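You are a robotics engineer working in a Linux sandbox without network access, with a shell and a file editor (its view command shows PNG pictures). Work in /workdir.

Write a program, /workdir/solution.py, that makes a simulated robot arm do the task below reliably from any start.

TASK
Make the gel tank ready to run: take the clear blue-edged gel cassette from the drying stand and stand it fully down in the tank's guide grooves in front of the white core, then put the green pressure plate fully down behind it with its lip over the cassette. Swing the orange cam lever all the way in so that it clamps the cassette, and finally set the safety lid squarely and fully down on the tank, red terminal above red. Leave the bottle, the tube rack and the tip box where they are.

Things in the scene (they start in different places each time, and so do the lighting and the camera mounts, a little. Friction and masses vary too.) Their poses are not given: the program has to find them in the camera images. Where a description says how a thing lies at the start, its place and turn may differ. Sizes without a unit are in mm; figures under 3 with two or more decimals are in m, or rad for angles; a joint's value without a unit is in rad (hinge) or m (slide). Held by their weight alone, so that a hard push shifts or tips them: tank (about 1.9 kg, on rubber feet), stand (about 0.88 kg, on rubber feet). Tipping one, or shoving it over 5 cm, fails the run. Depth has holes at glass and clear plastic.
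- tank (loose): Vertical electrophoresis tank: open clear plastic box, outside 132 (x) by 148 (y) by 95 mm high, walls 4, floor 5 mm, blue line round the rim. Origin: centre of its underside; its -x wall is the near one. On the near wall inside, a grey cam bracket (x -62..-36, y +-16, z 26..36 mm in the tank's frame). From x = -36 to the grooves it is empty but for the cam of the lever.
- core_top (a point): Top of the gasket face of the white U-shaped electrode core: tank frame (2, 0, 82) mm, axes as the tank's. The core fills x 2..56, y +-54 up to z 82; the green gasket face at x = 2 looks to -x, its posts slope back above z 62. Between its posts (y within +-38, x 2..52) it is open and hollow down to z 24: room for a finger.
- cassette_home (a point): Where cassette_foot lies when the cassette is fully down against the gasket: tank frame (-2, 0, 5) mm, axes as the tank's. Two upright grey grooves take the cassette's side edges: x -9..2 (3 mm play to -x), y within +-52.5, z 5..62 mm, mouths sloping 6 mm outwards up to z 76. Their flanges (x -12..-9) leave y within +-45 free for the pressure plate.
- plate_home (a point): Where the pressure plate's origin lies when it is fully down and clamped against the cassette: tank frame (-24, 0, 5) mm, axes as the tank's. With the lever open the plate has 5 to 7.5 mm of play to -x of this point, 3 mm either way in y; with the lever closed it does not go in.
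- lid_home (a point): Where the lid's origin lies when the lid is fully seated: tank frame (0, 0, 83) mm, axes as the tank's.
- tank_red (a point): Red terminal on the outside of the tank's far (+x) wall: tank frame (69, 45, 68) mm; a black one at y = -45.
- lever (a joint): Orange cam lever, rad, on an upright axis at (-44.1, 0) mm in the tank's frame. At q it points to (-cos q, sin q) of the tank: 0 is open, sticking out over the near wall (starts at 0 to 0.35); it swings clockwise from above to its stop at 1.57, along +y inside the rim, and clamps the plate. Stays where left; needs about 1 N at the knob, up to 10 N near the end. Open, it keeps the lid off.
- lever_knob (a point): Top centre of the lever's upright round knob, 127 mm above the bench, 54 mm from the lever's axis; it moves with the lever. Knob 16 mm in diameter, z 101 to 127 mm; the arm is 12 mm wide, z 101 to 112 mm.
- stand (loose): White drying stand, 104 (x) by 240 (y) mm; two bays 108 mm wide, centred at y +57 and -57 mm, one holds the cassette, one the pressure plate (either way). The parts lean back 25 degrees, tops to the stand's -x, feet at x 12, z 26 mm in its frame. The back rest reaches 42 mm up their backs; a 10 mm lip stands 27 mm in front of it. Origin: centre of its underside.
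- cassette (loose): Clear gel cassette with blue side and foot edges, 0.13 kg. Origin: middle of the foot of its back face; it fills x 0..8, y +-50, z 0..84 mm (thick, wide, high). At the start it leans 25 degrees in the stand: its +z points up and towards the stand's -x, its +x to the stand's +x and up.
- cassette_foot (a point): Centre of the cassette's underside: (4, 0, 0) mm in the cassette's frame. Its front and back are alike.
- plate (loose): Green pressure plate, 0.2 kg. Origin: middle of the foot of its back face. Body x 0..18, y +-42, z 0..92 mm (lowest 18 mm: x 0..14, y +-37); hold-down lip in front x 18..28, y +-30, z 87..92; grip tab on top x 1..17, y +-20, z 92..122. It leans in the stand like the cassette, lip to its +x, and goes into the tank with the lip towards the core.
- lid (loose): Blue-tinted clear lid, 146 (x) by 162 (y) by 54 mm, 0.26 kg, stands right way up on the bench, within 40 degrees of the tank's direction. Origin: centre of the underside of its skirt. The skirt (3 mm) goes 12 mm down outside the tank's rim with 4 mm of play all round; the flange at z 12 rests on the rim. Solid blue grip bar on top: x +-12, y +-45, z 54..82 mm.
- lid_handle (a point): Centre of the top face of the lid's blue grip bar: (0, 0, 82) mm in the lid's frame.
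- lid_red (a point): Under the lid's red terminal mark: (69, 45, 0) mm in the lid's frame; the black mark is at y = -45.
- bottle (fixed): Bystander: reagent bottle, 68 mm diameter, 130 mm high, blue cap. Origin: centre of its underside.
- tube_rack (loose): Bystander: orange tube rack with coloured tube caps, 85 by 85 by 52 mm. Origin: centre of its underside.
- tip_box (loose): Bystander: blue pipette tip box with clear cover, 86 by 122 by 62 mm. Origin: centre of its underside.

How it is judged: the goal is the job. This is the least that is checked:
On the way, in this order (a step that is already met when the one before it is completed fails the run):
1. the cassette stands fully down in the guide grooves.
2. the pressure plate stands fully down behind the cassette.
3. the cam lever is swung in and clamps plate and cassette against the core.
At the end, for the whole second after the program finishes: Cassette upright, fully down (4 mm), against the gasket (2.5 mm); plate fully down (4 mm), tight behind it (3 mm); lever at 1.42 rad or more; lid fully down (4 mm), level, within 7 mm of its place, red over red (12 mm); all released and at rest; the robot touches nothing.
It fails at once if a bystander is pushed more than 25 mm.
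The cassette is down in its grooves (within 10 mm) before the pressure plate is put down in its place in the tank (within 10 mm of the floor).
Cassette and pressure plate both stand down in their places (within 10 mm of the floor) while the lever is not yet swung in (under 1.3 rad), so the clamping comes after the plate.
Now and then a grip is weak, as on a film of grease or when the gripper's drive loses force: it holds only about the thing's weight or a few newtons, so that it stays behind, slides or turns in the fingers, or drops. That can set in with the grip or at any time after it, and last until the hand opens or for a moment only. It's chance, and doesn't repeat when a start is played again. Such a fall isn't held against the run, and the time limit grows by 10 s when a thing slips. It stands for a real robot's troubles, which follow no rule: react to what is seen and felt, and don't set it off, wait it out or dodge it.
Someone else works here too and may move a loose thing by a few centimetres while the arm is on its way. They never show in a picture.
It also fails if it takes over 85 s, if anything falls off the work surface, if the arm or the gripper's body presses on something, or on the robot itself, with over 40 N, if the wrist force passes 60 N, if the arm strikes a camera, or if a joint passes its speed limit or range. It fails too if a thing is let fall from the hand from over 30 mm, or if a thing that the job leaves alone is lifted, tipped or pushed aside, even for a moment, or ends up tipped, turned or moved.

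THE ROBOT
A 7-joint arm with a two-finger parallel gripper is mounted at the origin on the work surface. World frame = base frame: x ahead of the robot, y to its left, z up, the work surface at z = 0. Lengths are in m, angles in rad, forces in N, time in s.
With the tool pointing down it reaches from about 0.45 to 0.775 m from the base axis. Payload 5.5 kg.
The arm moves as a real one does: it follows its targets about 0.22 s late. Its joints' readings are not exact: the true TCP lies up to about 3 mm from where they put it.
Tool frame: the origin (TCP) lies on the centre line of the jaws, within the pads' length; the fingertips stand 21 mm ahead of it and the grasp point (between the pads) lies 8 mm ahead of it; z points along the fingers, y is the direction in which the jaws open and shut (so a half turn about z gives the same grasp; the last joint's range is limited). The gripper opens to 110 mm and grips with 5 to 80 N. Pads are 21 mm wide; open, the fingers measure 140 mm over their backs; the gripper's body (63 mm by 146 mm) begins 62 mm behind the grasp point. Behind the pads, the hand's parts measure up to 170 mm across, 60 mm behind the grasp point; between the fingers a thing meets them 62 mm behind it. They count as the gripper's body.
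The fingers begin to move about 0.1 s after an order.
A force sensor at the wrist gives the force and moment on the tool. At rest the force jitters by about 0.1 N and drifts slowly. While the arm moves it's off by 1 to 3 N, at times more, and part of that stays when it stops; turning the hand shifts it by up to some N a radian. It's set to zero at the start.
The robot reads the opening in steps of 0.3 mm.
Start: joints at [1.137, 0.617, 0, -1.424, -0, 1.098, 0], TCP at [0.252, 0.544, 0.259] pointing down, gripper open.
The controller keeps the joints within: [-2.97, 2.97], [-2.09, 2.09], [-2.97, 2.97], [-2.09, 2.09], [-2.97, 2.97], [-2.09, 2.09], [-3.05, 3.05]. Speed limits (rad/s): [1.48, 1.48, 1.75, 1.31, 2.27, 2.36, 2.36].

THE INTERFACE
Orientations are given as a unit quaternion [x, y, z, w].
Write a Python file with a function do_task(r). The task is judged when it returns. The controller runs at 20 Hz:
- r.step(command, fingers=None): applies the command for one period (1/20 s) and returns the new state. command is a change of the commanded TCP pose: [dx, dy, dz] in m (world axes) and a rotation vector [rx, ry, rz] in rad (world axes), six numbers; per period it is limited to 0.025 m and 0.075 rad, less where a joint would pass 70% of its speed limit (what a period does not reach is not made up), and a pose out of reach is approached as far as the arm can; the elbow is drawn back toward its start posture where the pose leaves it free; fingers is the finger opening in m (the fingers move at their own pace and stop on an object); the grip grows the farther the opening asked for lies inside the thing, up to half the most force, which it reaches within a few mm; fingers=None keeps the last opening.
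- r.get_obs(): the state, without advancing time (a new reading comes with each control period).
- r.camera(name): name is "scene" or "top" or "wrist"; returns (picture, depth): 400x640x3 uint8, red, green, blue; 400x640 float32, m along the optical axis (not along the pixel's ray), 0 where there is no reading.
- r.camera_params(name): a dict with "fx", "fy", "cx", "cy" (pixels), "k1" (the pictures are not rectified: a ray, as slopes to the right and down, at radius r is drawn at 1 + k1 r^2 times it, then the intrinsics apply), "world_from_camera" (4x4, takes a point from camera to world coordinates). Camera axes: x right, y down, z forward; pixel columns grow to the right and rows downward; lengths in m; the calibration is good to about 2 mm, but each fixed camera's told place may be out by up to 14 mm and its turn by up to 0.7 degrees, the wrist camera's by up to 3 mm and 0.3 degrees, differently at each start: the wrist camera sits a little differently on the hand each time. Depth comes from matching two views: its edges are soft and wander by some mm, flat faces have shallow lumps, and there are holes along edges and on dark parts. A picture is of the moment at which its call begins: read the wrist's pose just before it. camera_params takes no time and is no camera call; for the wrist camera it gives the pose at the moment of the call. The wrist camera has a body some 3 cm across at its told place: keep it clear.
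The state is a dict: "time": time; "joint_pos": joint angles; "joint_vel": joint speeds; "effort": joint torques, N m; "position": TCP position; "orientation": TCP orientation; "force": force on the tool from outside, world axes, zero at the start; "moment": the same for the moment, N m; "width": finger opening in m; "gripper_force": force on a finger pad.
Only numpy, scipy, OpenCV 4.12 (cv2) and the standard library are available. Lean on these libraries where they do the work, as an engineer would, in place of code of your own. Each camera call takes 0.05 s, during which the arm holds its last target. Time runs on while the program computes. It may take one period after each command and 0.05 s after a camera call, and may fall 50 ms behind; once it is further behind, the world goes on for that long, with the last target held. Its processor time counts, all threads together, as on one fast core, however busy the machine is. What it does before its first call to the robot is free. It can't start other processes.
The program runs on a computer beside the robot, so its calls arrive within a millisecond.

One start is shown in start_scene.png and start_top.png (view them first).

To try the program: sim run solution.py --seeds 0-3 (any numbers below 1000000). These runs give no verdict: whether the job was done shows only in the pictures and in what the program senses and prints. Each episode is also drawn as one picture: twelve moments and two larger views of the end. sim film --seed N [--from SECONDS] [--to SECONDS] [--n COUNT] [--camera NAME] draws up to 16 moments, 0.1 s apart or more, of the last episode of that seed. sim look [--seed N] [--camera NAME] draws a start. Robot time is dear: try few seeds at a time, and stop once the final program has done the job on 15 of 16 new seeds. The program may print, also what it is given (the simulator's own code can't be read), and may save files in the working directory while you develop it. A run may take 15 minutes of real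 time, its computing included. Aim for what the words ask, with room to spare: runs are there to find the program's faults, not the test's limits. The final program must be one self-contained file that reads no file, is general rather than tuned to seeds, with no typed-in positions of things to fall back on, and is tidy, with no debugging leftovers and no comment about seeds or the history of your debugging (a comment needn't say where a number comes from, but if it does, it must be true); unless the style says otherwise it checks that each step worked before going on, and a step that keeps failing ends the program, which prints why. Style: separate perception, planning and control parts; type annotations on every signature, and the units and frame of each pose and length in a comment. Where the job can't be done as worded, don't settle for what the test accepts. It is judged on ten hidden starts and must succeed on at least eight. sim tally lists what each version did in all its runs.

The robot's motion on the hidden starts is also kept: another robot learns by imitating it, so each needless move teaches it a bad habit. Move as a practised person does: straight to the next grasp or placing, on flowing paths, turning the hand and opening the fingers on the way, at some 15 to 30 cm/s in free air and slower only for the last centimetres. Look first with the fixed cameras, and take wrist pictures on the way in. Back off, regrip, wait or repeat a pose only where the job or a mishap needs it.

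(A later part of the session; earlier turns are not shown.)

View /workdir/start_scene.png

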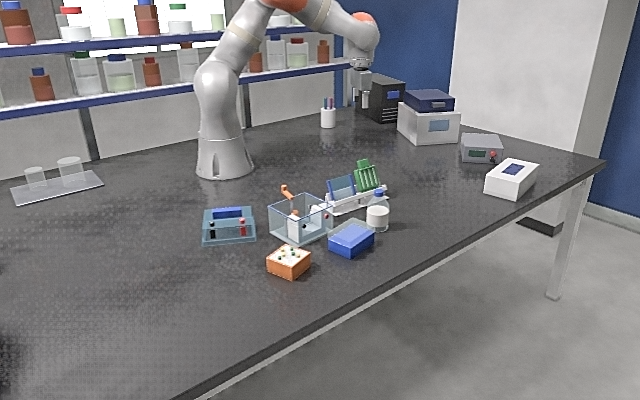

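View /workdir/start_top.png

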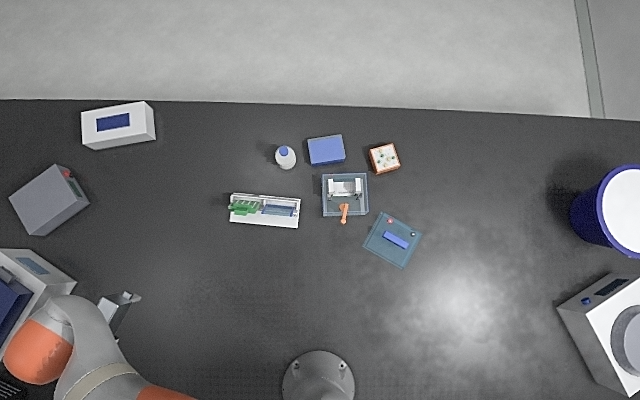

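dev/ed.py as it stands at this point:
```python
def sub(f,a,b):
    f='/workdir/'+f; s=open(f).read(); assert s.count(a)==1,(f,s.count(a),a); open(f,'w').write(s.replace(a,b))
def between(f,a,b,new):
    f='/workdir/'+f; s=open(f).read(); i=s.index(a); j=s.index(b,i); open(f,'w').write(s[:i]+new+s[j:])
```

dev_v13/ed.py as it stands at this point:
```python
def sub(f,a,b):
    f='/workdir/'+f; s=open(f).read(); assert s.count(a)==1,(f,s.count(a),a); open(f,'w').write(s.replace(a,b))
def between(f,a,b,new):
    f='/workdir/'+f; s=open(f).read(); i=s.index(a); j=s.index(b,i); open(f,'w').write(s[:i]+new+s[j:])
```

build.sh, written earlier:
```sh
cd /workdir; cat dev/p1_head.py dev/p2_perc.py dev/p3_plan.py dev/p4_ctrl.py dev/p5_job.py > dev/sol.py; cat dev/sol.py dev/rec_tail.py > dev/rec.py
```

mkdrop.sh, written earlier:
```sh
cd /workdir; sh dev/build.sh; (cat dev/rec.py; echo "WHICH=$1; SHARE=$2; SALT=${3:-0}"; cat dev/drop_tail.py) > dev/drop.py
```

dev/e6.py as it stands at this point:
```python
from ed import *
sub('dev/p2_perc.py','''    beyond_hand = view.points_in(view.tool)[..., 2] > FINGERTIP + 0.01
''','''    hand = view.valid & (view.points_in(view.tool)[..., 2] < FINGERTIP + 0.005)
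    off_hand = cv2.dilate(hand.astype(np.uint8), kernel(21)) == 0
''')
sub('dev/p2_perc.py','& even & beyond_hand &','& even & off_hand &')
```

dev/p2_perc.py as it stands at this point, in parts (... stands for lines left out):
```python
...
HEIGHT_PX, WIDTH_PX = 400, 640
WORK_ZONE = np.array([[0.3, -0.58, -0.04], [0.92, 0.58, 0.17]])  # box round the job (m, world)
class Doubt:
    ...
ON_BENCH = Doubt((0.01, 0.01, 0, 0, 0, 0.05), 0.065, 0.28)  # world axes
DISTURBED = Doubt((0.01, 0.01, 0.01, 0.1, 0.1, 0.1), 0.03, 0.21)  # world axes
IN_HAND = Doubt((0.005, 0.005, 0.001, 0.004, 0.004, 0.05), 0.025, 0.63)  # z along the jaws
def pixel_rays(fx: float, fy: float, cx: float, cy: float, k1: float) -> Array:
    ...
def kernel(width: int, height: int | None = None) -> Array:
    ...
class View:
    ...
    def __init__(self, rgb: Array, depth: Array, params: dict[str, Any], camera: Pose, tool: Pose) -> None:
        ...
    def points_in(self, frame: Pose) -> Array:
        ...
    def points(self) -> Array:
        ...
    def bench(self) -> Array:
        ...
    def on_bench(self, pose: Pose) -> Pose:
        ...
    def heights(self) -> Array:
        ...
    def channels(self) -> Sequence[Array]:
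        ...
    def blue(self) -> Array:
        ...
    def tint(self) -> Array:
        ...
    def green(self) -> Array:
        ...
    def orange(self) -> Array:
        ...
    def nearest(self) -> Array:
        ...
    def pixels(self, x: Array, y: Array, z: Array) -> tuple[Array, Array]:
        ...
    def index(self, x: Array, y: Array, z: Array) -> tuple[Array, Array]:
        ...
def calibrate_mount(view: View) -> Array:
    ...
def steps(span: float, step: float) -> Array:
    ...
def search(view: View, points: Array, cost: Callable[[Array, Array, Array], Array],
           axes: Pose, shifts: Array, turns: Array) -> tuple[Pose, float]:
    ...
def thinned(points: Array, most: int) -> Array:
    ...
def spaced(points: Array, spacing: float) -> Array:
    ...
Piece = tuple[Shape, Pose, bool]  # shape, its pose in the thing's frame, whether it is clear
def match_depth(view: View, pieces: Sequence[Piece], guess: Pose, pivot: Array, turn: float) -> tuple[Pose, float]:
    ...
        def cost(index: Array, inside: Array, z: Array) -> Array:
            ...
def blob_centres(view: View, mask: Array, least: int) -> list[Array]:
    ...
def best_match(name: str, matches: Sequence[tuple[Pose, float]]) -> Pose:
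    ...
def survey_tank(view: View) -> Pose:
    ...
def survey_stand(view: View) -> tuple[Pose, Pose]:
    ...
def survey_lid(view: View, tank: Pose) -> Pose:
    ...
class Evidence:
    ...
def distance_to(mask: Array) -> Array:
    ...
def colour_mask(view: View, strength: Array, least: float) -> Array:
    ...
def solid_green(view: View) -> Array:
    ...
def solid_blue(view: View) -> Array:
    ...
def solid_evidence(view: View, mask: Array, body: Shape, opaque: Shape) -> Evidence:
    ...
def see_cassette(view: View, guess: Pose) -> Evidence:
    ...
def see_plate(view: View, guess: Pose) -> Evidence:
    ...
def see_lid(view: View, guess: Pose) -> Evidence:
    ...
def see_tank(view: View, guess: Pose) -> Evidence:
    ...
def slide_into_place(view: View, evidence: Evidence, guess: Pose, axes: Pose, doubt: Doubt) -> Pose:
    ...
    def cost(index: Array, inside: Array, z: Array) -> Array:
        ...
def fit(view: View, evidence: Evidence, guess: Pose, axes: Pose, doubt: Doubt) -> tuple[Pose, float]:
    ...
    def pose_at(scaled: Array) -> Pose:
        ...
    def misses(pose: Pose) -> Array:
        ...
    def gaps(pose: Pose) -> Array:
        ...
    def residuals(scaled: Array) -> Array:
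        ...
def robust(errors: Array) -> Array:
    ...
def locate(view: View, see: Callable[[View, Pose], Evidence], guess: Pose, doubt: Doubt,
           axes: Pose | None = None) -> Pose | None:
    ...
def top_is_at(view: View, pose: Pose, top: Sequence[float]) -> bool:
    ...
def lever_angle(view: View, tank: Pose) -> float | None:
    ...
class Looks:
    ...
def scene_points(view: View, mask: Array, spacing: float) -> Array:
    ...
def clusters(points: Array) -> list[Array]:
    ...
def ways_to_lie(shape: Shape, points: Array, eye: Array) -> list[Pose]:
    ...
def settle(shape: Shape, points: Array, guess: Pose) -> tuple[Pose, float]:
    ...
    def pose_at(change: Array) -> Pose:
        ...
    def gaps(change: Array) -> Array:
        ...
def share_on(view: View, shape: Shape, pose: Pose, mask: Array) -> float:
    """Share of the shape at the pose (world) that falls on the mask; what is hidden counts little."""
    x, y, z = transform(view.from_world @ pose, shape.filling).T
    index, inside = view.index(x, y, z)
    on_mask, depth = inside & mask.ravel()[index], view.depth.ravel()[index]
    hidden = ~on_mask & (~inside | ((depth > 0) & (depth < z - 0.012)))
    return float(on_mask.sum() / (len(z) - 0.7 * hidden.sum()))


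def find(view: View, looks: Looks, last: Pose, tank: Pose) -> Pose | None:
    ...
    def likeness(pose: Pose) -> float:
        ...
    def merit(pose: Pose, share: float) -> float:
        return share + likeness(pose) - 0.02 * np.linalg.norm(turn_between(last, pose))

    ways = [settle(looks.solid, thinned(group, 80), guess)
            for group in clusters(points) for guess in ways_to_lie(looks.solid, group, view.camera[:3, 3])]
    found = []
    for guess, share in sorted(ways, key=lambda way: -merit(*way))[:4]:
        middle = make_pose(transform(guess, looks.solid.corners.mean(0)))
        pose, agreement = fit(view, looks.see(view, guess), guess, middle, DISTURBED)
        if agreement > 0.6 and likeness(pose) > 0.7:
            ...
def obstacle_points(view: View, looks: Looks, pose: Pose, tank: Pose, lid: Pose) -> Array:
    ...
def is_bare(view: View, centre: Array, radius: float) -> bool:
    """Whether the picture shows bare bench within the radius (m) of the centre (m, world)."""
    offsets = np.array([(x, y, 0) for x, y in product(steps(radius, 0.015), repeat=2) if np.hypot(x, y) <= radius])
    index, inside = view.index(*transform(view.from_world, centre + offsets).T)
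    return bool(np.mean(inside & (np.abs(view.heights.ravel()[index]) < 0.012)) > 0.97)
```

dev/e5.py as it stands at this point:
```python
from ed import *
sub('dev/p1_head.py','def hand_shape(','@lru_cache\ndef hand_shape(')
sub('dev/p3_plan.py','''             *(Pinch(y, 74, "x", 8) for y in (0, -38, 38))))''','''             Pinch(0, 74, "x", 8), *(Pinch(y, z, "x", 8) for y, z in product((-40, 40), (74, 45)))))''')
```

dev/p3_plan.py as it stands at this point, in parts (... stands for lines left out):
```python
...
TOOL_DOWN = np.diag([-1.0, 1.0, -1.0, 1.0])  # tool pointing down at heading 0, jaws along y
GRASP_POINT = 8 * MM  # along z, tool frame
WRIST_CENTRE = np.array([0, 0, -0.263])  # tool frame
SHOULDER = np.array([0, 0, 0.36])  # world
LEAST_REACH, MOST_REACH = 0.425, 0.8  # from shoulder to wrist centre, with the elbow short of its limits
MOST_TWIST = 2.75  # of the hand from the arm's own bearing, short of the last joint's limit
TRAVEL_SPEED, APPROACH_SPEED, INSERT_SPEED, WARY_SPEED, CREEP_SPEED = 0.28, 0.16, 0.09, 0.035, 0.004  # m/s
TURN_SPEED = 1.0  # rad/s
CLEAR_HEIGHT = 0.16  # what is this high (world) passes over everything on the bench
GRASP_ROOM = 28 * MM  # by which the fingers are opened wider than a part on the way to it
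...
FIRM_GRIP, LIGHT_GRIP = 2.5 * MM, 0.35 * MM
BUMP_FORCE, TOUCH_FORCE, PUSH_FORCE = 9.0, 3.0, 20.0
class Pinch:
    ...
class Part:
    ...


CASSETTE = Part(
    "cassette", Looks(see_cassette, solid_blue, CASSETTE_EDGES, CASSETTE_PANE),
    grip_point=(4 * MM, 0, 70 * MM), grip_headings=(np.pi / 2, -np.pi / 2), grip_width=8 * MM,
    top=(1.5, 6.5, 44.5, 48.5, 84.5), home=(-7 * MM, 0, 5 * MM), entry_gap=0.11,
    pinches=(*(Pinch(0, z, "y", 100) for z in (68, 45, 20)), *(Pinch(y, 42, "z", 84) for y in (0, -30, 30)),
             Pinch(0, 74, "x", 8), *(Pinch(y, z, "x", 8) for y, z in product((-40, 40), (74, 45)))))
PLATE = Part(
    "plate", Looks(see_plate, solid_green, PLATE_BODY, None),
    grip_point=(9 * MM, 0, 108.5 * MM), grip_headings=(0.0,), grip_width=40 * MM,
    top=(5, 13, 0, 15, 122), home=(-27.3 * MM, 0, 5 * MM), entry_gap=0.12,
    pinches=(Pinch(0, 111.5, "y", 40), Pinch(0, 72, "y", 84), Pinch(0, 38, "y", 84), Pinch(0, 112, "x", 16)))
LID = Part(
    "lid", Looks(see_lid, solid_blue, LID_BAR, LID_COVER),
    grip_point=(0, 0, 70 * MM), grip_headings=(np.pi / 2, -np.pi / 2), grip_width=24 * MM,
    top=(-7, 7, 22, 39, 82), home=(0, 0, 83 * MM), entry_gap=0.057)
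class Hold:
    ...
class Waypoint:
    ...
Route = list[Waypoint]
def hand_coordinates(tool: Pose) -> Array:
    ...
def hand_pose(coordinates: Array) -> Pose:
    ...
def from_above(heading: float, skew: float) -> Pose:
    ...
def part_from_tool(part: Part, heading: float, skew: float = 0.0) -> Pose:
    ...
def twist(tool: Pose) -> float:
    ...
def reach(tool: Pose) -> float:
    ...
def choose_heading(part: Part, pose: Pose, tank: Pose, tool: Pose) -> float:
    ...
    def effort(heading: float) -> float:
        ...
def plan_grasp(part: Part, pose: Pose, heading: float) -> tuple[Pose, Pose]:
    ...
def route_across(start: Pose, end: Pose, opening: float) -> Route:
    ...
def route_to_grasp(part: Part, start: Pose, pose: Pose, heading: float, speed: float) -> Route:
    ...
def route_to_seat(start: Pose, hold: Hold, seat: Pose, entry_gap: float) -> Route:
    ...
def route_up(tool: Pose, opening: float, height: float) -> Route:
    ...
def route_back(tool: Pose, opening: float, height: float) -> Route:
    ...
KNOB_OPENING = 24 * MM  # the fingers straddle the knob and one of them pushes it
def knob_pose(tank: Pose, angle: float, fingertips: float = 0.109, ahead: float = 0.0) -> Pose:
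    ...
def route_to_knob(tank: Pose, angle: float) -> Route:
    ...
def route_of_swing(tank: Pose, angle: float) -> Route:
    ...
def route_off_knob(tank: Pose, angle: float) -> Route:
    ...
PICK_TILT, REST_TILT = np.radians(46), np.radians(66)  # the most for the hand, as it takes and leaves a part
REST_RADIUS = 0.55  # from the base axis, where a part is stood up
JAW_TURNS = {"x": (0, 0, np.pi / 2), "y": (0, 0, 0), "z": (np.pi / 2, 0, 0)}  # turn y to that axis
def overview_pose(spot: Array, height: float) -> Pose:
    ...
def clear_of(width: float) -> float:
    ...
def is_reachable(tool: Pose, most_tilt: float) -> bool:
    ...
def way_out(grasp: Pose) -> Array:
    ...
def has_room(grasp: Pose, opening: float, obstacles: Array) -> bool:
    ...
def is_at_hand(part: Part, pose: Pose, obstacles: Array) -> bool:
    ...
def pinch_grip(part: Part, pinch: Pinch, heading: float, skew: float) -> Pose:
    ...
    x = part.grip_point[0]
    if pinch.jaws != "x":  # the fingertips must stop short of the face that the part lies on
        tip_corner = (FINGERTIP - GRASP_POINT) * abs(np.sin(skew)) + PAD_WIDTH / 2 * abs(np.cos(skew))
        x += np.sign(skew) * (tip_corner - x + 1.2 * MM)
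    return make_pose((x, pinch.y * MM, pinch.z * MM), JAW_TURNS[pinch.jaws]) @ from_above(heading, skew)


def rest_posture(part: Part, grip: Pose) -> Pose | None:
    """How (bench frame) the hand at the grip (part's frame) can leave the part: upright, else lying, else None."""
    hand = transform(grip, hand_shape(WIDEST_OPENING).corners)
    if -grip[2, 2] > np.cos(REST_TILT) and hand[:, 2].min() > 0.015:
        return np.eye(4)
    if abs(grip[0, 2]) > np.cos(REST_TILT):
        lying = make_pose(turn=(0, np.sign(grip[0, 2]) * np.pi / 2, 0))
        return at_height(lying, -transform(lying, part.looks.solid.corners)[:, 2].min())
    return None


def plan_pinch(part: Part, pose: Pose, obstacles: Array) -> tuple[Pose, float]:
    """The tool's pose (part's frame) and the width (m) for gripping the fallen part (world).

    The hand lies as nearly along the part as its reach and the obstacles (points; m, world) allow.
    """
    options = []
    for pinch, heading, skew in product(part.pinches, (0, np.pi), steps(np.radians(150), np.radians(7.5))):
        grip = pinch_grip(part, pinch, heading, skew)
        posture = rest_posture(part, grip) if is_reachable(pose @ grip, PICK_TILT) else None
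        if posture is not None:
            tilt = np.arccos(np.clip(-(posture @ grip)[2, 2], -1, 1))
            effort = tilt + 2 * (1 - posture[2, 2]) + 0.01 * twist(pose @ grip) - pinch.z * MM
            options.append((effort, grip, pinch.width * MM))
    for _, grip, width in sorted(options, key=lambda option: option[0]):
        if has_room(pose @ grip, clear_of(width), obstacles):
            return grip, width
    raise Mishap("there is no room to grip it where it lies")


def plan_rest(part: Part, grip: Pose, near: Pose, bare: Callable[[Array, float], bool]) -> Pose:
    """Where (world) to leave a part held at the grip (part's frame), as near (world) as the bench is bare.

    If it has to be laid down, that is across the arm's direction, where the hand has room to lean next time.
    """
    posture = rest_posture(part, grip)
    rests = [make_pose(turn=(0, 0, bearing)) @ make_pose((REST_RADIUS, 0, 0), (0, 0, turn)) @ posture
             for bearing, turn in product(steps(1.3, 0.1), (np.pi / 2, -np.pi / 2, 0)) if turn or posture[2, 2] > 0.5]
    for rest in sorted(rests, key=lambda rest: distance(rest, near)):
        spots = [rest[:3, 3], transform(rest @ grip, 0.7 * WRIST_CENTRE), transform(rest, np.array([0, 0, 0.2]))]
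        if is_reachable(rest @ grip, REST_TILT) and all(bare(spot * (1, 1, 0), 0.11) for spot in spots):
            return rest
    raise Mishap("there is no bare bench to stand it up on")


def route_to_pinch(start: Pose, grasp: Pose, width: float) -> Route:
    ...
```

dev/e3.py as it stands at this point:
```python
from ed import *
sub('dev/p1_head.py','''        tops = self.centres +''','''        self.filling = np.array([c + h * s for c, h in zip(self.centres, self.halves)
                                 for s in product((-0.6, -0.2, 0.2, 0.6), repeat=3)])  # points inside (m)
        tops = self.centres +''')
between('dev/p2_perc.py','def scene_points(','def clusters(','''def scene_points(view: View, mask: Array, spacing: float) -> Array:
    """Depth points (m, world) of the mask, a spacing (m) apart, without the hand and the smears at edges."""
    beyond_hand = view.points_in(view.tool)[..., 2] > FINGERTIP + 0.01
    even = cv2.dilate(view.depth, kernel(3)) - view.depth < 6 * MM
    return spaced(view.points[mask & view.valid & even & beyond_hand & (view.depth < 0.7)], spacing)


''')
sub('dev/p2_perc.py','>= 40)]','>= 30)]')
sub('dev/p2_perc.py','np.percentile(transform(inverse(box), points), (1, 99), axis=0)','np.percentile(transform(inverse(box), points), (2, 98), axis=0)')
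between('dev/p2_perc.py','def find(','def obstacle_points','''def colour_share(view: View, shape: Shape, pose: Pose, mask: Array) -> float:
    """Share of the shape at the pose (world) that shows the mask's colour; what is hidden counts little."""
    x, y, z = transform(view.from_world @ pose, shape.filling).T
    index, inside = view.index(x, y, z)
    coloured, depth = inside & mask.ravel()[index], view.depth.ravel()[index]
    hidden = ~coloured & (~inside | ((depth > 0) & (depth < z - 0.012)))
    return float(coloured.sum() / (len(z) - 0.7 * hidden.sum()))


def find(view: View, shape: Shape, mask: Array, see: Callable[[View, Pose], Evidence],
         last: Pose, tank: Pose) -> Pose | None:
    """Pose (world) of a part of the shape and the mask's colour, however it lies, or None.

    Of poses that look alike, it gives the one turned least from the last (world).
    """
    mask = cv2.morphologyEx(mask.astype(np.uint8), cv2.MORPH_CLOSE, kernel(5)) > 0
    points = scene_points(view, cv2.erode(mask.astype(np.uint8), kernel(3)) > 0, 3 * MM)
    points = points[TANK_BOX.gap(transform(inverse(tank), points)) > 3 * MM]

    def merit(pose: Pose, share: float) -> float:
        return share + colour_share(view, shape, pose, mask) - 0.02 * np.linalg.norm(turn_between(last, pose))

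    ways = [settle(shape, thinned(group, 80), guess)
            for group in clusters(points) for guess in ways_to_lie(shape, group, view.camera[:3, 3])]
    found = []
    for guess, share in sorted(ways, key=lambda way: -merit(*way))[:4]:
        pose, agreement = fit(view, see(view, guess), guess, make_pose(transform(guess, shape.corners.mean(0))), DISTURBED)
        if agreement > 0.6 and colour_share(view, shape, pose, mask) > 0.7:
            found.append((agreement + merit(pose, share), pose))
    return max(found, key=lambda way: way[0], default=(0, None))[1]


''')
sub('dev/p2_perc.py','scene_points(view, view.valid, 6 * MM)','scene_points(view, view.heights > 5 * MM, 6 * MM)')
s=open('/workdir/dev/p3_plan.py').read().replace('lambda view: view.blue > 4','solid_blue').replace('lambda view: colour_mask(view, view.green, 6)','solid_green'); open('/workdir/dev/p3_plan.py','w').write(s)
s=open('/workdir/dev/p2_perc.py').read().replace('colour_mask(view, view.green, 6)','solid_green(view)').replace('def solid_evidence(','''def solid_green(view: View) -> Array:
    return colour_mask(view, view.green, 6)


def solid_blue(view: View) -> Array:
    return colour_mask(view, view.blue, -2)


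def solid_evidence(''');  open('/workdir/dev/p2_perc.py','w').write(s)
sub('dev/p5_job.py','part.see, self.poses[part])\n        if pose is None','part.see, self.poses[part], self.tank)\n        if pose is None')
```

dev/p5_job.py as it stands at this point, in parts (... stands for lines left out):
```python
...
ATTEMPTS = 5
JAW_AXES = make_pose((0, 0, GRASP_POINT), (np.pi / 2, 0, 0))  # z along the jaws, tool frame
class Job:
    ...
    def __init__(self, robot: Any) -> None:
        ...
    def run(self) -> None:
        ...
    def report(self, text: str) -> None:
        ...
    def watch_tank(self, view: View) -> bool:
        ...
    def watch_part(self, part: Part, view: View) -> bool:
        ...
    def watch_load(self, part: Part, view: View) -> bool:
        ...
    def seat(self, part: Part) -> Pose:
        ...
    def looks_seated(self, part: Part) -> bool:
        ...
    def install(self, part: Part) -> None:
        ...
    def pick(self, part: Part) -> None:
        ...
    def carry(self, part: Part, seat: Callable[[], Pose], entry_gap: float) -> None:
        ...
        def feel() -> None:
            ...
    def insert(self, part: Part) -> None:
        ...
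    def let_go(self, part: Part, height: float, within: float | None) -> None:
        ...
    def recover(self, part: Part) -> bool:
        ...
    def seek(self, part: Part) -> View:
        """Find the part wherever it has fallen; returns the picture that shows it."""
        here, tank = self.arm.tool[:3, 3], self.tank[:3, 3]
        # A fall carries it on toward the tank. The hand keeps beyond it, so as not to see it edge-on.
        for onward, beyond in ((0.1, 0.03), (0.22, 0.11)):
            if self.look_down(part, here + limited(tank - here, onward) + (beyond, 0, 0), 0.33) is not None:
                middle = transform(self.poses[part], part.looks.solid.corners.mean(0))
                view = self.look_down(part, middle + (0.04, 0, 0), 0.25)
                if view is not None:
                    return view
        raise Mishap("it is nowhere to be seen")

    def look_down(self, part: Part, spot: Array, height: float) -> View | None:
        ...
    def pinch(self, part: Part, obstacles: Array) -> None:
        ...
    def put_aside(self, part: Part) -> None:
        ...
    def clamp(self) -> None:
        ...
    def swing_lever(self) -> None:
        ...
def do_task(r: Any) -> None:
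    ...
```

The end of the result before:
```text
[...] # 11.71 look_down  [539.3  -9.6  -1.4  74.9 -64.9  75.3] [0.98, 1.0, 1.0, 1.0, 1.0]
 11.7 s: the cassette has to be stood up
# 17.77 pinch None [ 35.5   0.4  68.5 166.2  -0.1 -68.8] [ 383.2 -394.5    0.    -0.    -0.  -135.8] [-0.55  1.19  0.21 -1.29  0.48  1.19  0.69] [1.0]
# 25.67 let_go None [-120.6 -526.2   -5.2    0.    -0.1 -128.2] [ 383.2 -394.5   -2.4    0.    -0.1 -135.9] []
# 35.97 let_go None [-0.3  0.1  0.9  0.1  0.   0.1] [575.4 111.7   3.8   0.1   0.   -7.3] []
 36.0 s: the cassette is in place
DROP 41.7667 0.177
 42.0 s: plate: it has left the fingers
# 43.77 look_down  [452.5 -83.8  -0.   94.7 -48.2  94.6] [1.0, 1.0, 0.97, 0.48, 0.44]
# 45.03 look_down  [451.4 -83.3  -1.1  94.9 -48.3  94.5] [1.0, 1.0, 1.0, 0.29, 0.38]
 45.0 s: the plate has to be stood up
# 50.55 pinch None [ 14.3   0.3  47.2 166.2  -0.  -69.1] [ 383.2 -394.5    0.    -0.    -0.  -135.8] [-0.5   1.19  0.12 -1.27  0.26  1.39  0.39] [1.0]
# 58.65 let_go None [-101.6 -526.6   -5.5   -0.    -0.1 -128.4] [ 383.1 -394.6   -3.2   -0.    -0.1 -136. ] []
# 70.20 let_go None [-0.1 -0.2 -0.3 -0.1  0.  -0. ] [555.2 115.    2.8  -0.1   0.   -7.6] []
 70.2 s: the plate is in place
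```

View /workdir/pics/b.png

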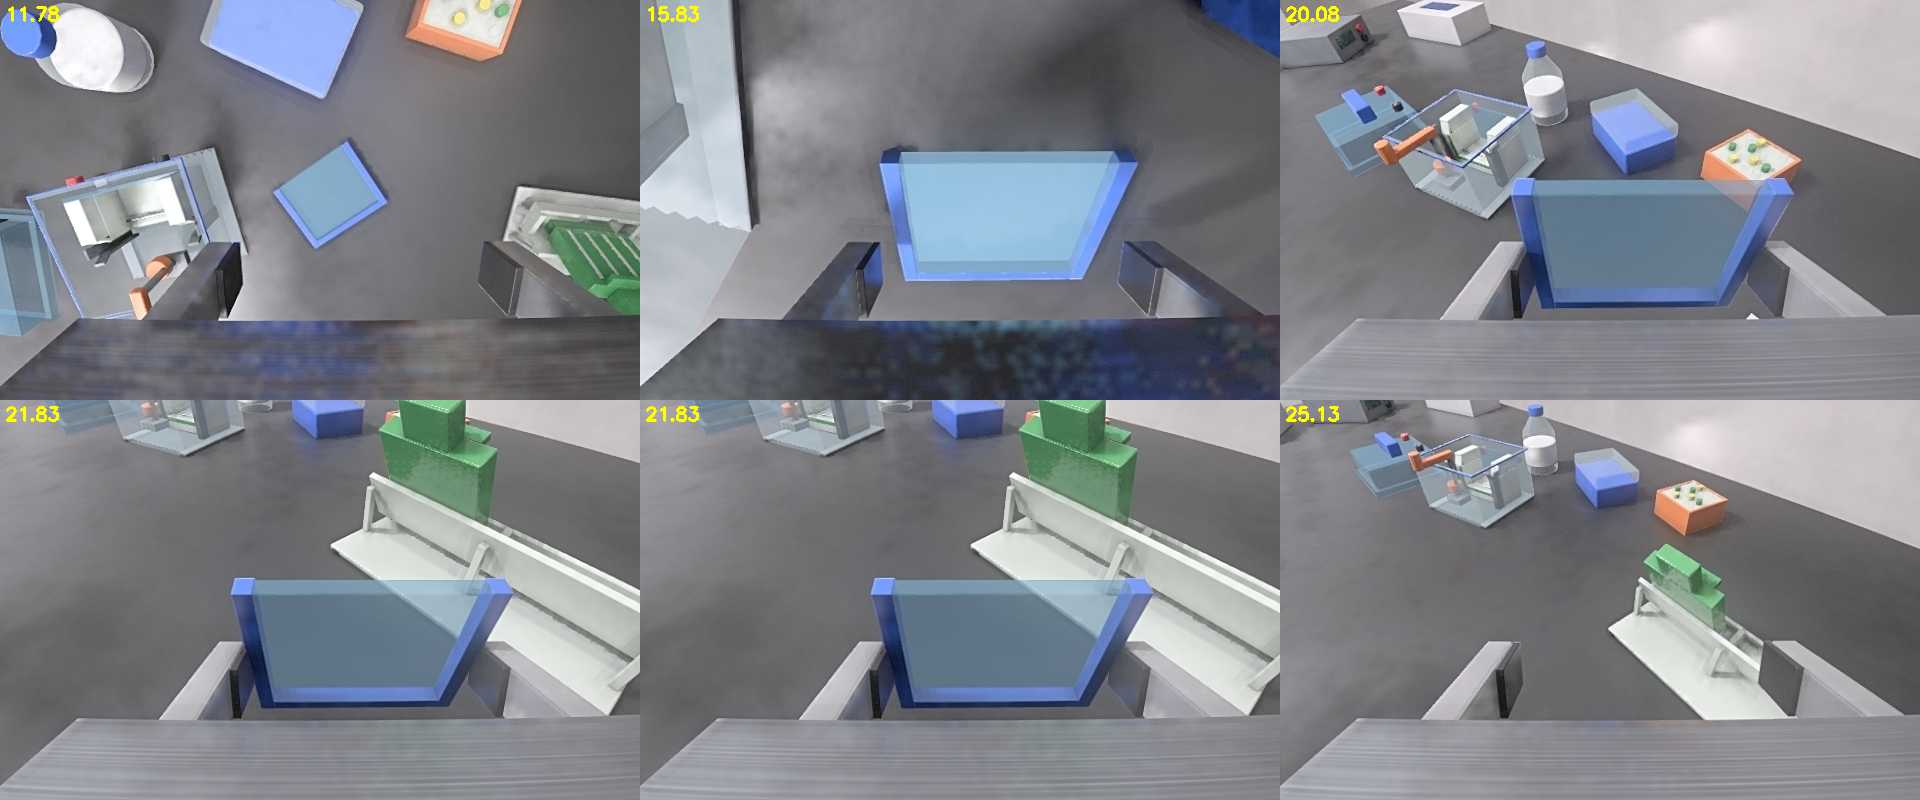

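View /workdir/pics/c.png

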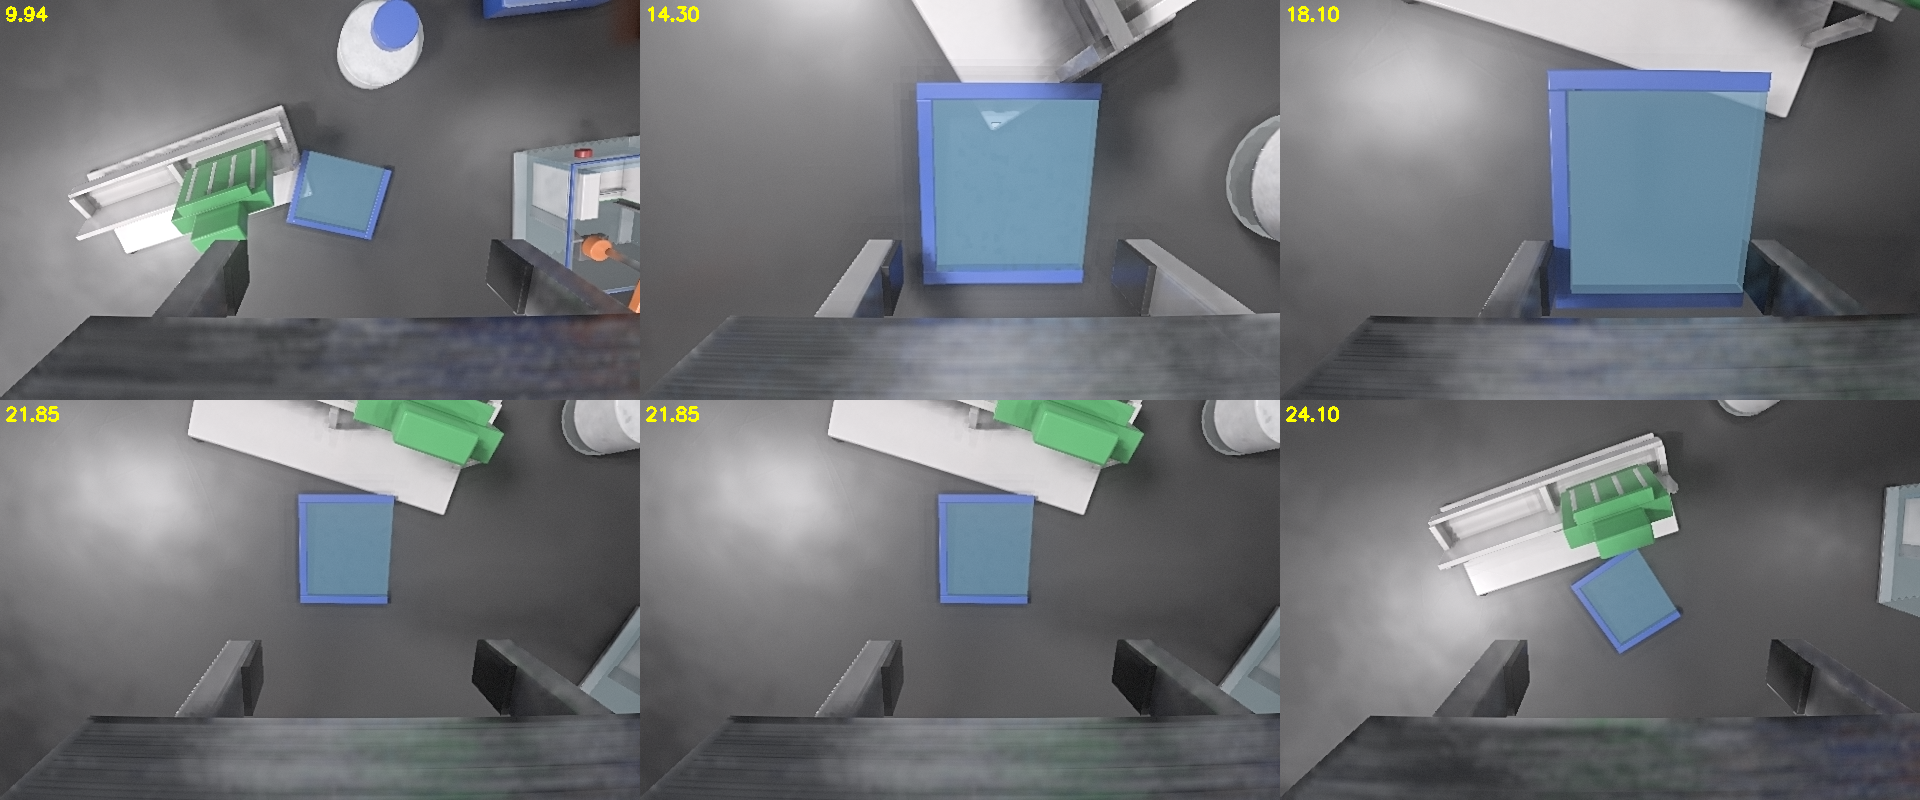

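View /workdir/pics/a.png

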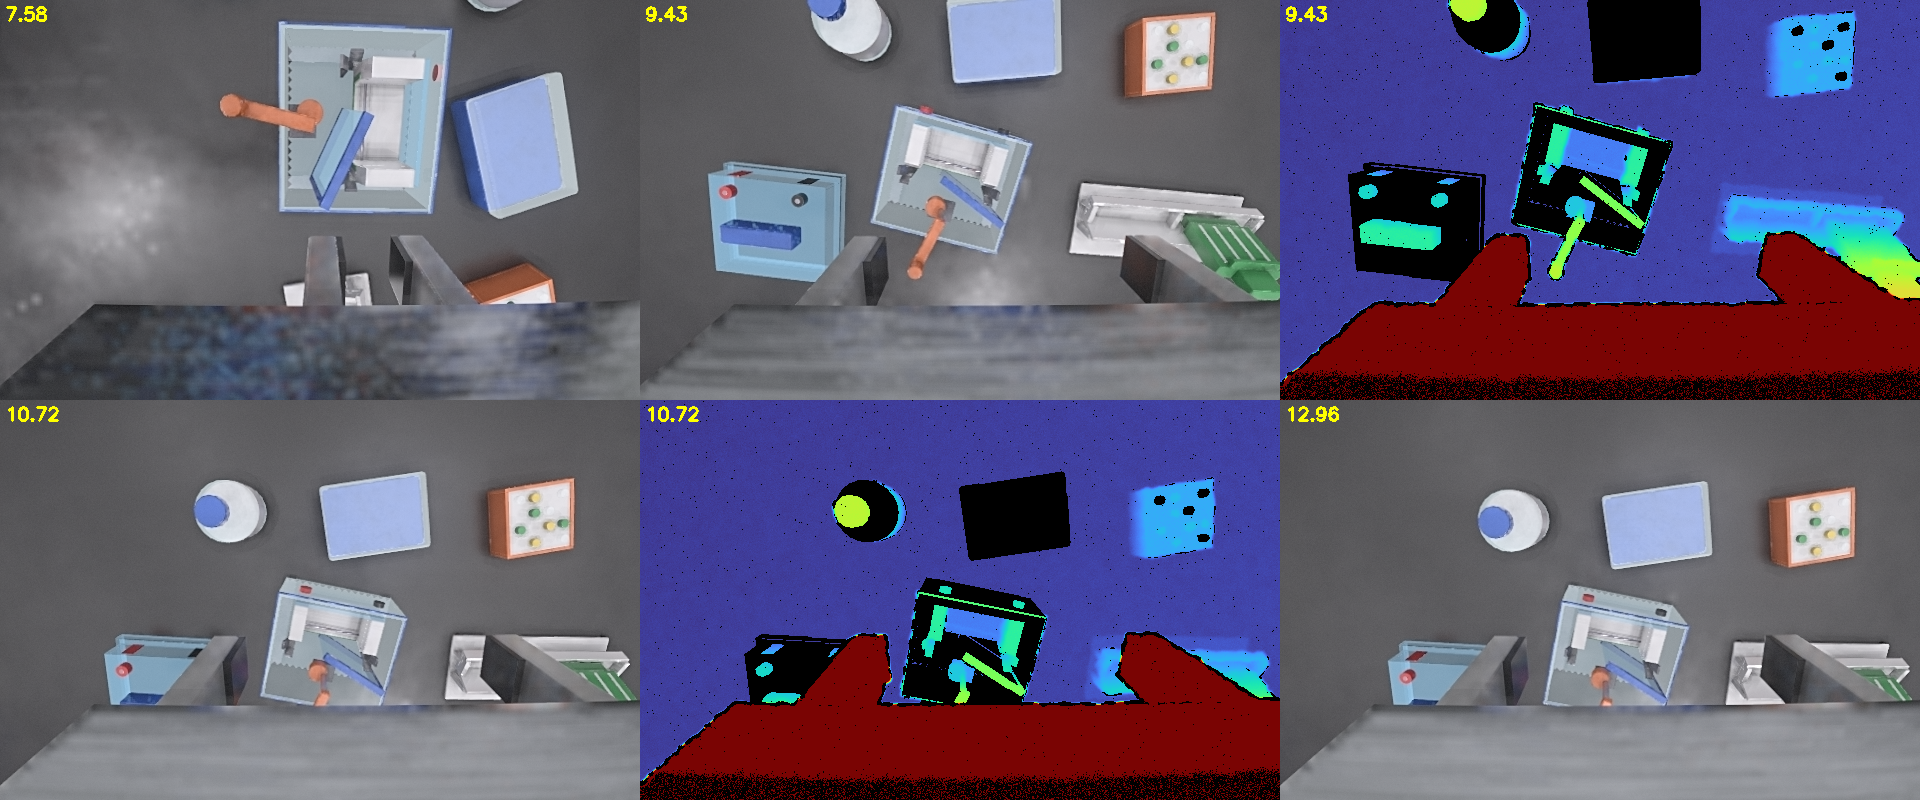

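```bash
cd /workdir; for t in ad99; do cp -r data/fr_$t data/fr_k$t; cp data/run_$t.pkl data/run_k$t.pkl; cp data/log_$t.txt data/log_k$t.txt; done; cd dev; cat > e7.py <<'E'
from ed import *
sub('dev/p2_perc.py','''    hidden = ~on_mask & (~inside | ((depth > 0) & (depth < z - 0.012)))
    return float(on_mask.sum() / (len(z) - 0.7 * hidden.sum()))''','''    hidden = ~on_mask & (~inside | (depth < z - 0.012))  # also behind clear plastic
    return float(on_mask.sum() / (len(z) - 0.85 * hidden.sum()))''')
sub('dev/p2_perc.py','if agreement > 0.6 and likeness(pose) > 0.7:','if share > 0.5 and agreement > 0.7 and likeness(pose) > 0.7:')
sub('dev/p2_perc.py','''    return bool(np.mean(inside & (np.abs(view.heights.ravel()[index]) < 0.012)) > 0.97)''','''    level = cv2.medianBlur((np.abs(view.heights) < 0.012).astype(np.uint8), 5) > 0
    return bool(np.all(inside & level.ravel()[index]))''')
sub('dev/p3_plan.py','product((-40, 40), (74, 45))','product((-46, 46), (78, 45))')
between('dev/p3_plan.py','def rest_posture(','def plan_pinch','''def rest_posture(part: Part, grip: Pose) -> Pose | None:
    """How (bench frame) the hand at the grip (part's frame) can leave the part, or None.

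    That is upright if it can be, else on a face or a side with its top toward +x.
    """
    hand = transform(grip, hand_shape(WIDEST_OPENING).corners)
    lying = [make_pose(turn=(0, np.pi / 2, 0)) @ make_pose(turn=(0, 0, roll * np.pi / 2)) for roll in (0, 2, 1, 3)]
    for posture in (np.eye(4), *lying):
        posture = at_height(posture, -transform(posture, part.looks.solid.corners)[:, 2].min())
        if -(posture @ grip)[2, 2] > np.cos(REST_TILT) and transform(posture, hand)[:, 2].min() > -2 * MM:
            return posture
    return None


''')
sub('dev/p3_plan.py','''        spots = [rest[:3, 3], transform(rest @ grip, 0.7 * WRIST_CENTRE), transform(rest, np.array([0, 0, 0.2]))]
''','''        spots = [transform(rest @ grip, 0.7 * WRIST_CENTRE), *transform(rest, np.array([[0, 0, 0.05], [0, 0, 0.2]]))]
''')
sub('dev/p3_plan.py','0.11) for spot in spots','0.12) for spot in spots')
between('dev/p5_job.py','        for onward, beyond in','        raise Mishap("it is nowhere','''        for onward, beyond, height in ((0.0, 0.04, 0.25), (0.1, -0.02, 0.33), (0.22, 0.1, 0.33)):
            view = self.look_down(part, here + limited(tank - here, onward) + (beyond, 0, 0), height)
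            if view is not None:
                spot = transform(self.poses[part], part.looks.solid.corners.mean(0)) + (0.04, 0, 0)
                if distance(view.tool, overview_pose(spot, 0.25)) > 0.07:
                    view = self.look_down(part, spot, 0.25)
            if view is not None:
                return view
''')
E
python3 e7.py; sh build.sh; cd ..;  python3 dev/fo.py 3 kad99 k978b k931d k73fb k7618 978b 7618 dfbb
```

```text
kad99 9.48 cassette (array([570.,  12.,  55.]), array([ 0.57,  0.82, -0.01])) 0.66 4779 at hand False [  4. -52.  83.] [ 0.    0.79 -0.61] 0.008 [ 341.9 -430.8    0.     0.     0.   -51.6] 0.45
kad99 10.77 cassette (array([573.,  12.,  54.]), array([0.58, 0.81, 0.  ])) 0.7 3506 at hand False [  4. -52.  84.] [ 0.    0.71 -0.71] 0.008 [ 341.9 -430.8    0.     0.     0.   -51.6] 0.43
kad99 12.38 cassette None 0.46 
kad99 13.01 cassette None 0.46 
kad99 14.72 cassette (array([572.,  12.,  55.]), array([ 0.58,  0.81, -0.01])) 0.64 3432 at hand False [  4. -52.  83.] [ 0.    0.79 -0.61] 0.008 [ 341.9 -430.8    0.     0.     0.   -51.6] 0.42
kad99 15.42 cassette (array([572.,  12.,  54.]), array([ 0.58,  0.81, -0.  ])) 0.49 3418 at hand False [  4. -52.  84.] [ 0.    0.71 -0.71] 0.008 [ 341.9 -430.8    0.     0.     0.   -51.6] 0.36
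kad99 16.99 cassette (array([573.,  12.,  54.]), array([ 0.58,  0.81, -0.  ])) 0.45 3447 at hand False [  4. -52.  84.] [ 0.    0.71 -0.71] 0.008 [ 341.9 -430.8    0.     0.     0.   -51.6] 0.38
kad99 17.53 cassette None 0.64 
k978b 10.25 cassette (array([ 578., -248.,    5.]), array([-0.1 ,  0.99, -0.07])) 0.15 2218 at hand False [-16.   0.  73.] [ 0.79  0.   -0.61] 0.1 [ 383.2 -394.5    0.     0.     0.    44.2] 0.29
k978b 11.25 cassette (array([ 579., -247.,    5.]), array([-0.11,  0.99, -0.06])) 0.18 2246 at hand False [-16.   0.  73.] [ 0.79  0.   -0.61] 0.1 [ 383.2 -394.5    0.     0.     0.    44.2] 0.29
k978b 13.70 cassette None 0.26 
k978b 15.54 cassette None 0.58 
k978b 18.07 cassette (array([ 577., -248.,    5.]), array([-0.11,  0.99, -0.07])) 0.36 2284 at hand False [-16.   0.  73.] [ 0.79  0.   -0.61] 0.1 [ 383.2 -394.5    0.     0.     0.    44.2] 0.31
k978b 21.43 cassette (array([ 578., -248.,    5.]), array([-0.11,  0.99, -0.07])) 0.45 2375 at hand False [-16.   0.  73.] [ 0.79  0.   -0.61] 0.1 [ 383.2 -394.5    0.     0.     0.    44.2] 0.34
k978b 22.62 cassette (array([ 579., -248.,    8.]), array([-0.13,  0.99, -0.04])) 0.24 2255 at hand False [24.  0. 73.] [-0.79  0.   -0.61] 0.1 [ 383.2 -394.5    0.    -0.    -0.  -135.8] 0.36
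k978b 25.06 cassette None 0.71 
k978b 27.42 cassette (array([ 579., -247.,    5.]), array([-0.11,  0.99, -0.06])) 0.18 2243 at hand False [-16.   0.  73.] [ 0.79  0.   -0.61] 0.1 [ 383.2 -394.5    0.     0.     0.    44.2] 0.35
k978b 31.02 cassette None 0.41 
k978b 32.20 cassette (array([ 579., -247.,    5.]), array([-0.11,  0.99, -0.07])) 0.2 2281 at hand False [-16.   0.  73.] [ 0.79  0.   -0.61] 0.1 [ 383.2 -394.5    0.     0.     0.    44.2] 0.35
k931d 9.40 cassette (array([533.,  79.,  52.]), array([-0.25, -0.97,  0.  ])) 0.47 4781 at hand False [ 4. 52. 84.] [-0.   -0.71 -0.71] 0.008 [ 249.5 -490.2    0.     0.     0.   -63. ] 0.4
k931d 10.53 cassette None 0.54 
k931d 12.70 cassette (array([528.,  73.,  73.]), array([ 0.04, -0.02, -1.  ])) 0.6 4928 at hand False there is no room to grip it where it lies
k931d 13.87 cassette (array([525.,  55.,  53.]), array([ 0.24,  0.97, -0.02])) 0.68 4468 at hand False [  4. -54.  78.] [ 0.  1. -0.] 0.008 [ 453.9 -310.6   50.   -33.3 -107.7  107.7] 0.45
k931d 15.97 cassette (array([524.,  55.,  52.]), array([ 0.23,  0.97, -0.  ])) 0.41 4956 at hand False [  4. -54.  78.] [ 0.  1. -0.] 0.008 [ 453.9 -310.6   50.   -33.3 -107.7  107.7] 0.52
k931d 17.02 cassette (array([523.,  55.,  52.]), array([ 0.23,  0.97, -0.01])) 0.52 4604 at hand False [  4. -54.  78.] [ 0.  1. -0.] 0.008 [ 453.9 -310.6   50.   -33.3 -107.7  107.7] 0.43
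k931d 19.27 cassette (array([531.,  58.,  74.]), array([ 0.28, -0.09, -0.96])) 0.38 4992 at hand False [-17.   0.  16.] [0.87 0.   0.5 ] 0.1 [ 341.9 -430.8    8.2  105.1   36.6 -105.1] 0.27
k931d 20.45 cassette (array([525.,  55.,  59.]), array([ 0.25,  0.97, -0.02])) 0.48 4503 at hand False [  4. -54.  78.] [ 0.  1. -0.] 0.008 [ 453.9 -310.6   50.   -33.3 -107.7  107.7] 0.47
k73fb 8.15 cassette None 0.4 
k73fb 9.53 cassette None 0.47 
k73fb 10.84 cassette None 0.01 
k73fb 12.91 cassette None 0.28 
k73fb 13.88 cassette None 0.44 
k73fb 15.08 cassette None 0.11 
k73fb 17.17 cassette None 0.5 
k73fb 18.13 cassette None 0.41 
k73fb 19.48 cassette None 0.16 
k73fb 21.58 cassette None 0.59 
k73fb 22.77 cassette None 0.52 
k73fb 24.12 cassette None 0.38 
k7618 8.17 cassette (array([564.,  98.,   2.]), array([ 1.  , -0.06, -0.  ])) 0.54 4136 at hand False [-14.   0.  68.] [ 1.  0. -0.] 0.1 [482.7 263.7   8.2 -89.8  53.3  89.8] 0.32
k7618 9.28 cassette (array([564.,  98.,   2.]), array([ 1.  , -0.06, -0.  ])) 0.42 3814 at hand False [-14.   0.  68.] [ 1.  0. -0.] 0.1 [482.7 263.7   8.2 -89.8  53.3  89.8] 0.34
978b 10.85 cassette (array([583., -70.,   0.]), array([0.82, 0.57, 0.  ])) 0.26 3892 at hand False [-16.   0.  25.] [ 0.79  0.   -0.61] 0.1 [ 383.2 -394.5    0.     0.     0.    44.2] 0.39
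978b 11.83 cassette (array([584., -71.,   1.]), array([ 0.82,  0.57, -0.01])) 0.51 3650 at hand False [-16.   0.  25.] [ 0.79  0.   -0.61] 0.1 [ 383.2 -394.5    0.     0.     0.    44.2] 0.39
978b 26.93 cassette None 0.24 
978b 28.09 cassette None 0.23 
978b 29.89 cassette None 0.2 
978b 30.95 cassette None 0.42 
978b 32.77 cassette (array([746., -97., -55.]), array([-0.97,  0.24,  0.06])) 0.73 2488 at hand False [  4. -52.  51.] [ 0.    0.71 -0.71] 0.008 [ 383.2 -394.5    0.     0.     0.   -45.8] 0.37
978b 33.98 cassette None 0.42 
978b 35.61 cassette None 0.59 
978b 36.47 cassette None 0.44 
7618 8.50 cassette (array([543., 192.,   4.]), array([ 0.97, -0.25,  0.01])) 0.3 3157 at hand False [-14. -30.  42.] [ 1.  0. -0.] 0.084 [249.5 490.2   8.2  21.2  88.2 -21.2] 0.41
7618 9.99 cassette (array([544., 192.,   6.]), array([ 0.97, -0.24,  0.01])) 0.29 3228 at hand False [-14. -30.  42.] [ 1.  0. -0.] 0.084 [249.5 490.2   8.2  21.2  88.2 -21.2] 0.41
7618 23.05 cassette (array([471., 285.,   4.]), array([ 0.57, -0.82,  0.02])) 0.15 2165 at hand False [-14.  -0.  42.] [ 1.  0. -0.] 0.084 [249.5 490.2   8.2  21.2  88.2 -21.2] 0.35
7618 24.15 cassette (array([471., 284.,   5.]), array([ 0.56, -0.83,  0.01])) 0.16 2269 at hand False [-14.  -0.  42.] [ 1.  0. -0.] 0.084 [249.5 490.2   8.2  21.2  88.2 -21.2] 0.33
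7618 35.45 cassette (array([471., 284.,   4.]), array([ 0.56, -0.83,  0.01])) 0.14 2231 at hand False [-14.  30.  42.] [ 1.  0. -0.] 0.084 [249.5 490.2   8.2  21.2  88.2 -21.2] 0.29
7618 36.49 cassette (array([471., 284.,   5.]), array([ 0.57, -0.82,  0.02])) 0.17 2269 at hand False [-14.  -0.  42.] [ 1.  0. -0.] 0.084 [249.5 490.2   8.2  21.2  88.2 -21.2] 0.34
7618 48.77 cassette (array([471., 284.,   4.]), array([ 0.56, -0.83,  0.02])) 0.16 2207 at hand False [-14.  30.  42.] [ 1.  0. -0.] 0.084 [249.5 490.2   8.2  21.2  88.2 -21.2] 0.35
7618 49.78 cassette (array([471., 284.,   5.]), array([ 0.56, -0.83,  0.02])) 0.16 2260 at hand False [-14.  -0.  42.] [ 1.  0. -0.] 0.084 [249.5 490.2   8.2  21.2  88.2 -21.2] 0.38
7618 61.24 cassette (array([471., 284.,   4.]), array([ 0.56, -0.83,  0.01])) 0.15 2187 at hand False [-14.  -0.  42.] [ 1.  0. -0.] 0.084 [249.5 490.2   8.2  21.2  88.2 -21.2] 0.37
7618 62.29 cassette (array([471., 284.,   5.]), array([ 0.56, -0.83,  0.02])) 0.2 2283 at hand False [-14.  -0.  42.] [ 1.  0. -0.] 0.084 [249.5 490.2   8.2  21.2  88.2 -21.2] 0.36
7618 73.79 cassette (array([471., 284.,   4.]), array([ 0.56, -0.83,  0.03])) 0.19 2189 at hand False [-14.  30.  42.] [ 1.  0. -0.] 0.084 [249.5 490.2   8.2  21.2  88.2 -21.2] 0.43
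7618 74.83 cassette (array([471., 284.,   5.]), array([ 0.56, -0.83,  0.02])) 0.15 2258 at hand False [-14.  -0.  42.] [ 1.  0. -0.] 0.084 [249.5 490.2   8.2  21.2  88.2 -21.2] 0.35
dfbb 10.57 cassette (array([544., -39.,   3.]), array([ 0.15, -0.99,  0.  ])) 0.29 3937 at hand False [-15.   0.  74.] [ 0.71  0.   -0.71] 0.1 [ 383.2 -394.5    0.     0.     0.    44.2] 0.3
dfbb 11.71 cassette (array([543., -39.,   3.]), array([ 0.14, -0.99,  0.01])) 0.55 3836 at hand False [-15.   0.  74.] [ 0.71  0.   -0.71] 0.1 [ 383.2 -394.5    0.     0.     0.    44.2] 0.3
dfbb 43.77 plate (array([ 491., -137.,   12.]), array([ 0.59, -0.81,  0.  ])) 0.17 3767 at hand False [23.  0. 44.] [-0.71  0.   -0.71] 0.084 [ 383.2 -394.5    0.    -0.    -0.  -135.8] 0.16
dfbb 45.03 plate (array([ 490., -136.,   11.]), array([ 0.59, -0.81, -0.  ])) 0.13 3730 at hand False [23.  0. 44.] [-0.71  0.   -0.71] 0.084 [ 383.2 -394.5    0.    -0.    -0.  -135.8] 0.19
```

```bash
cd /workdir/dev; cat > e8.py <<'E'
from ed import *
sub('dev/p2_perc.py','''        if share > 0.5 and agreement > 0.7 and likeness(pose) > 0.7:''','''        sunk = view.on_bench(middle)[2, 3] - transform(pose, looks.solid.corners)[:, 2].min()
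        if share > 0.6 and agreement > 0.7 and likeness(pose) > 0.7 and sunk < 6 * MM:''')
E
python3 e8.py; sh mkdrop.sh "['cassette']" "(0.25,0.75)" 1; cp drop.py drop1.py;  sh mkdrop.sh "['plate','lid']" "(0.15,0.7)" 2; cd ..; sim run dev/drop1.py --seeds 1,9,4 | grep -v drawn;  sim run dev/drop.py --seeds 2,3,8 | grep -v drawn
```

```text
seed 1: stopped at 22.73 s: the force at the wrist passed 60 N (22.73 s, 0.4 s of it while the program computed)
  peaks (forces smoothed over 0.04 s; joint_speed as a share of its limit): {'wrist_N': 62.9, 'joint_speed': 0.55}
  printed:
    tag 978b
    DROP 7.6917 0.328
      7.9 s: cassette: it has left the fingers
     11.7 s: the cassette has to be stood up
seed 9: ran (67.49 s, 1.44 s of it while the program computed)
  peaks (forces smoothed over 0.04 s; joint_speed as a share of its limit): {'wrist_N': 11.13, 'joint_speed': 0.61}
  printed:
    tag 7618
    DROP 5.4083 0.129
      5.8 s: cassette: it has left the fingers
      8.6 s: the cassette has to be stood up
     23.2 s: the cassette has to be stood up
     40.3 s: the cassette has to be stood up
     55.5 s: cassette: it will not stand up
     66.1 s: the cassette is in place
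    Stopped: test over
seed 4: ran (32.32 s, 0.52 s of it while the program computed)
  peaks (forces smoothed over 0.04 s; joint_speed as a share of its limit): {'wrist_N': 7.43, 'joint_speed': 0.61}
  printed:
    tag ad99
    DROP 6.3667 0.115
      6.6 s: cassette: it has left the fingers
      9.2 s: the cassette has to be stood up
     31.0 s: the cassette is in place
    Stopped: test over
3 run
seed 2: ran (35.78 s, 2.93 s of it while the program computed)
  peaks (forces smoothed over 0.04 s; joint_speed as a share of its limit): {'wrist_N': 14.28, 'joint_speed': 0.68}; upsets: ['tank was moved 19 mm at 6.7 s']
  printed:
    tag 931d
      9.7 s: the cassette is in place
    DROP 14.55 0.087
     14.8 s: plate: it has left the fingers
     20.3 s: plate: it is nowhere to be seen
     25.3 s: plate: it is nowhere to be seen
     30.7 s: plate: it is nowhere to be seen
     34.4 s: plate: it is nowhere to be seen
    Stopped: the plate is not in place after 5 attempts
seed 3: ran (72.28 s, 1.72 s of it while the program computed)
  peaks (forces smoothed over 0.04 s; joint_speed as a share of its limit): {'wrist_N': 7.93, 'joint_speed': 0.61}; upsets: ['tank was moved 25 mm at 2.0 s']
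  printed:
    tag 2f16
     10.1 s: the cassette is in place
     13.9 s: the plate has slipped 11 mm in the fingers
    DROP 14.8 0.094
     15.1 s: plate: it has left the fingers
     16.8 s: the plate has to be stood up
     31.1 s: the plate has to be stood up
     51.7 s: the plate is in place
     55.8 s: the lever is in at 1.56 rad
    DROP 60.9667 0.134
     61.2 s: lid: it has left the fingers
     64.8 s: the lid has to be stood up
     65.0 s: lid: there is no room to grip it where it lies
     66.4 s: the lid has to be stood up
     66.6 s: lid: there is no room to grip it where it lies
     69.1 s: the lid has to be stood up
     69.2 s: lid: there is no room to grip it where it lies
     70.7 s: the lid has to be stood up
     70.9 s: lid: there is no room to grip it where it lies
    Stopped: the lid is not in place after 5 attempts
seed 8: ran (82.19 s, 2.79 s of it while the program computed)
  peaks (forces smoothed over 0.04 s; joint_speed as a share of its limit): {'wrist_N': 11.13, 'joint_speed': 0.61}; upsets: ['tank was moved 16 mm at 5.8 s']
  printed:
    tag 6c3d
      8.8 s: the cassette is in place
    DROP 13.7 0.092
     13.9 s: plate: it has left the fingers
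     16.7 s: the plate has to be stood up
     29.1 s: the plate has to be stood up
     55.5 s: the plate is in place
     59.4 s: the lever is in at 1.56 rad
    DROP 63.55 0.139
     63.8 s: the lid has slipped 9 mm in the fingers
     63.9 s: lid: it has left the fingers
     68.7 s: lid: it is nowhere to be seen
     72.8 s: lid: it is nowhere to be seen
     76.7 s: lid: it is nowhere to be seen
     80.8 s: lid: it is nowhere to be seen
    Stopped: the lid is not in place after 5 attempts
3 run
```

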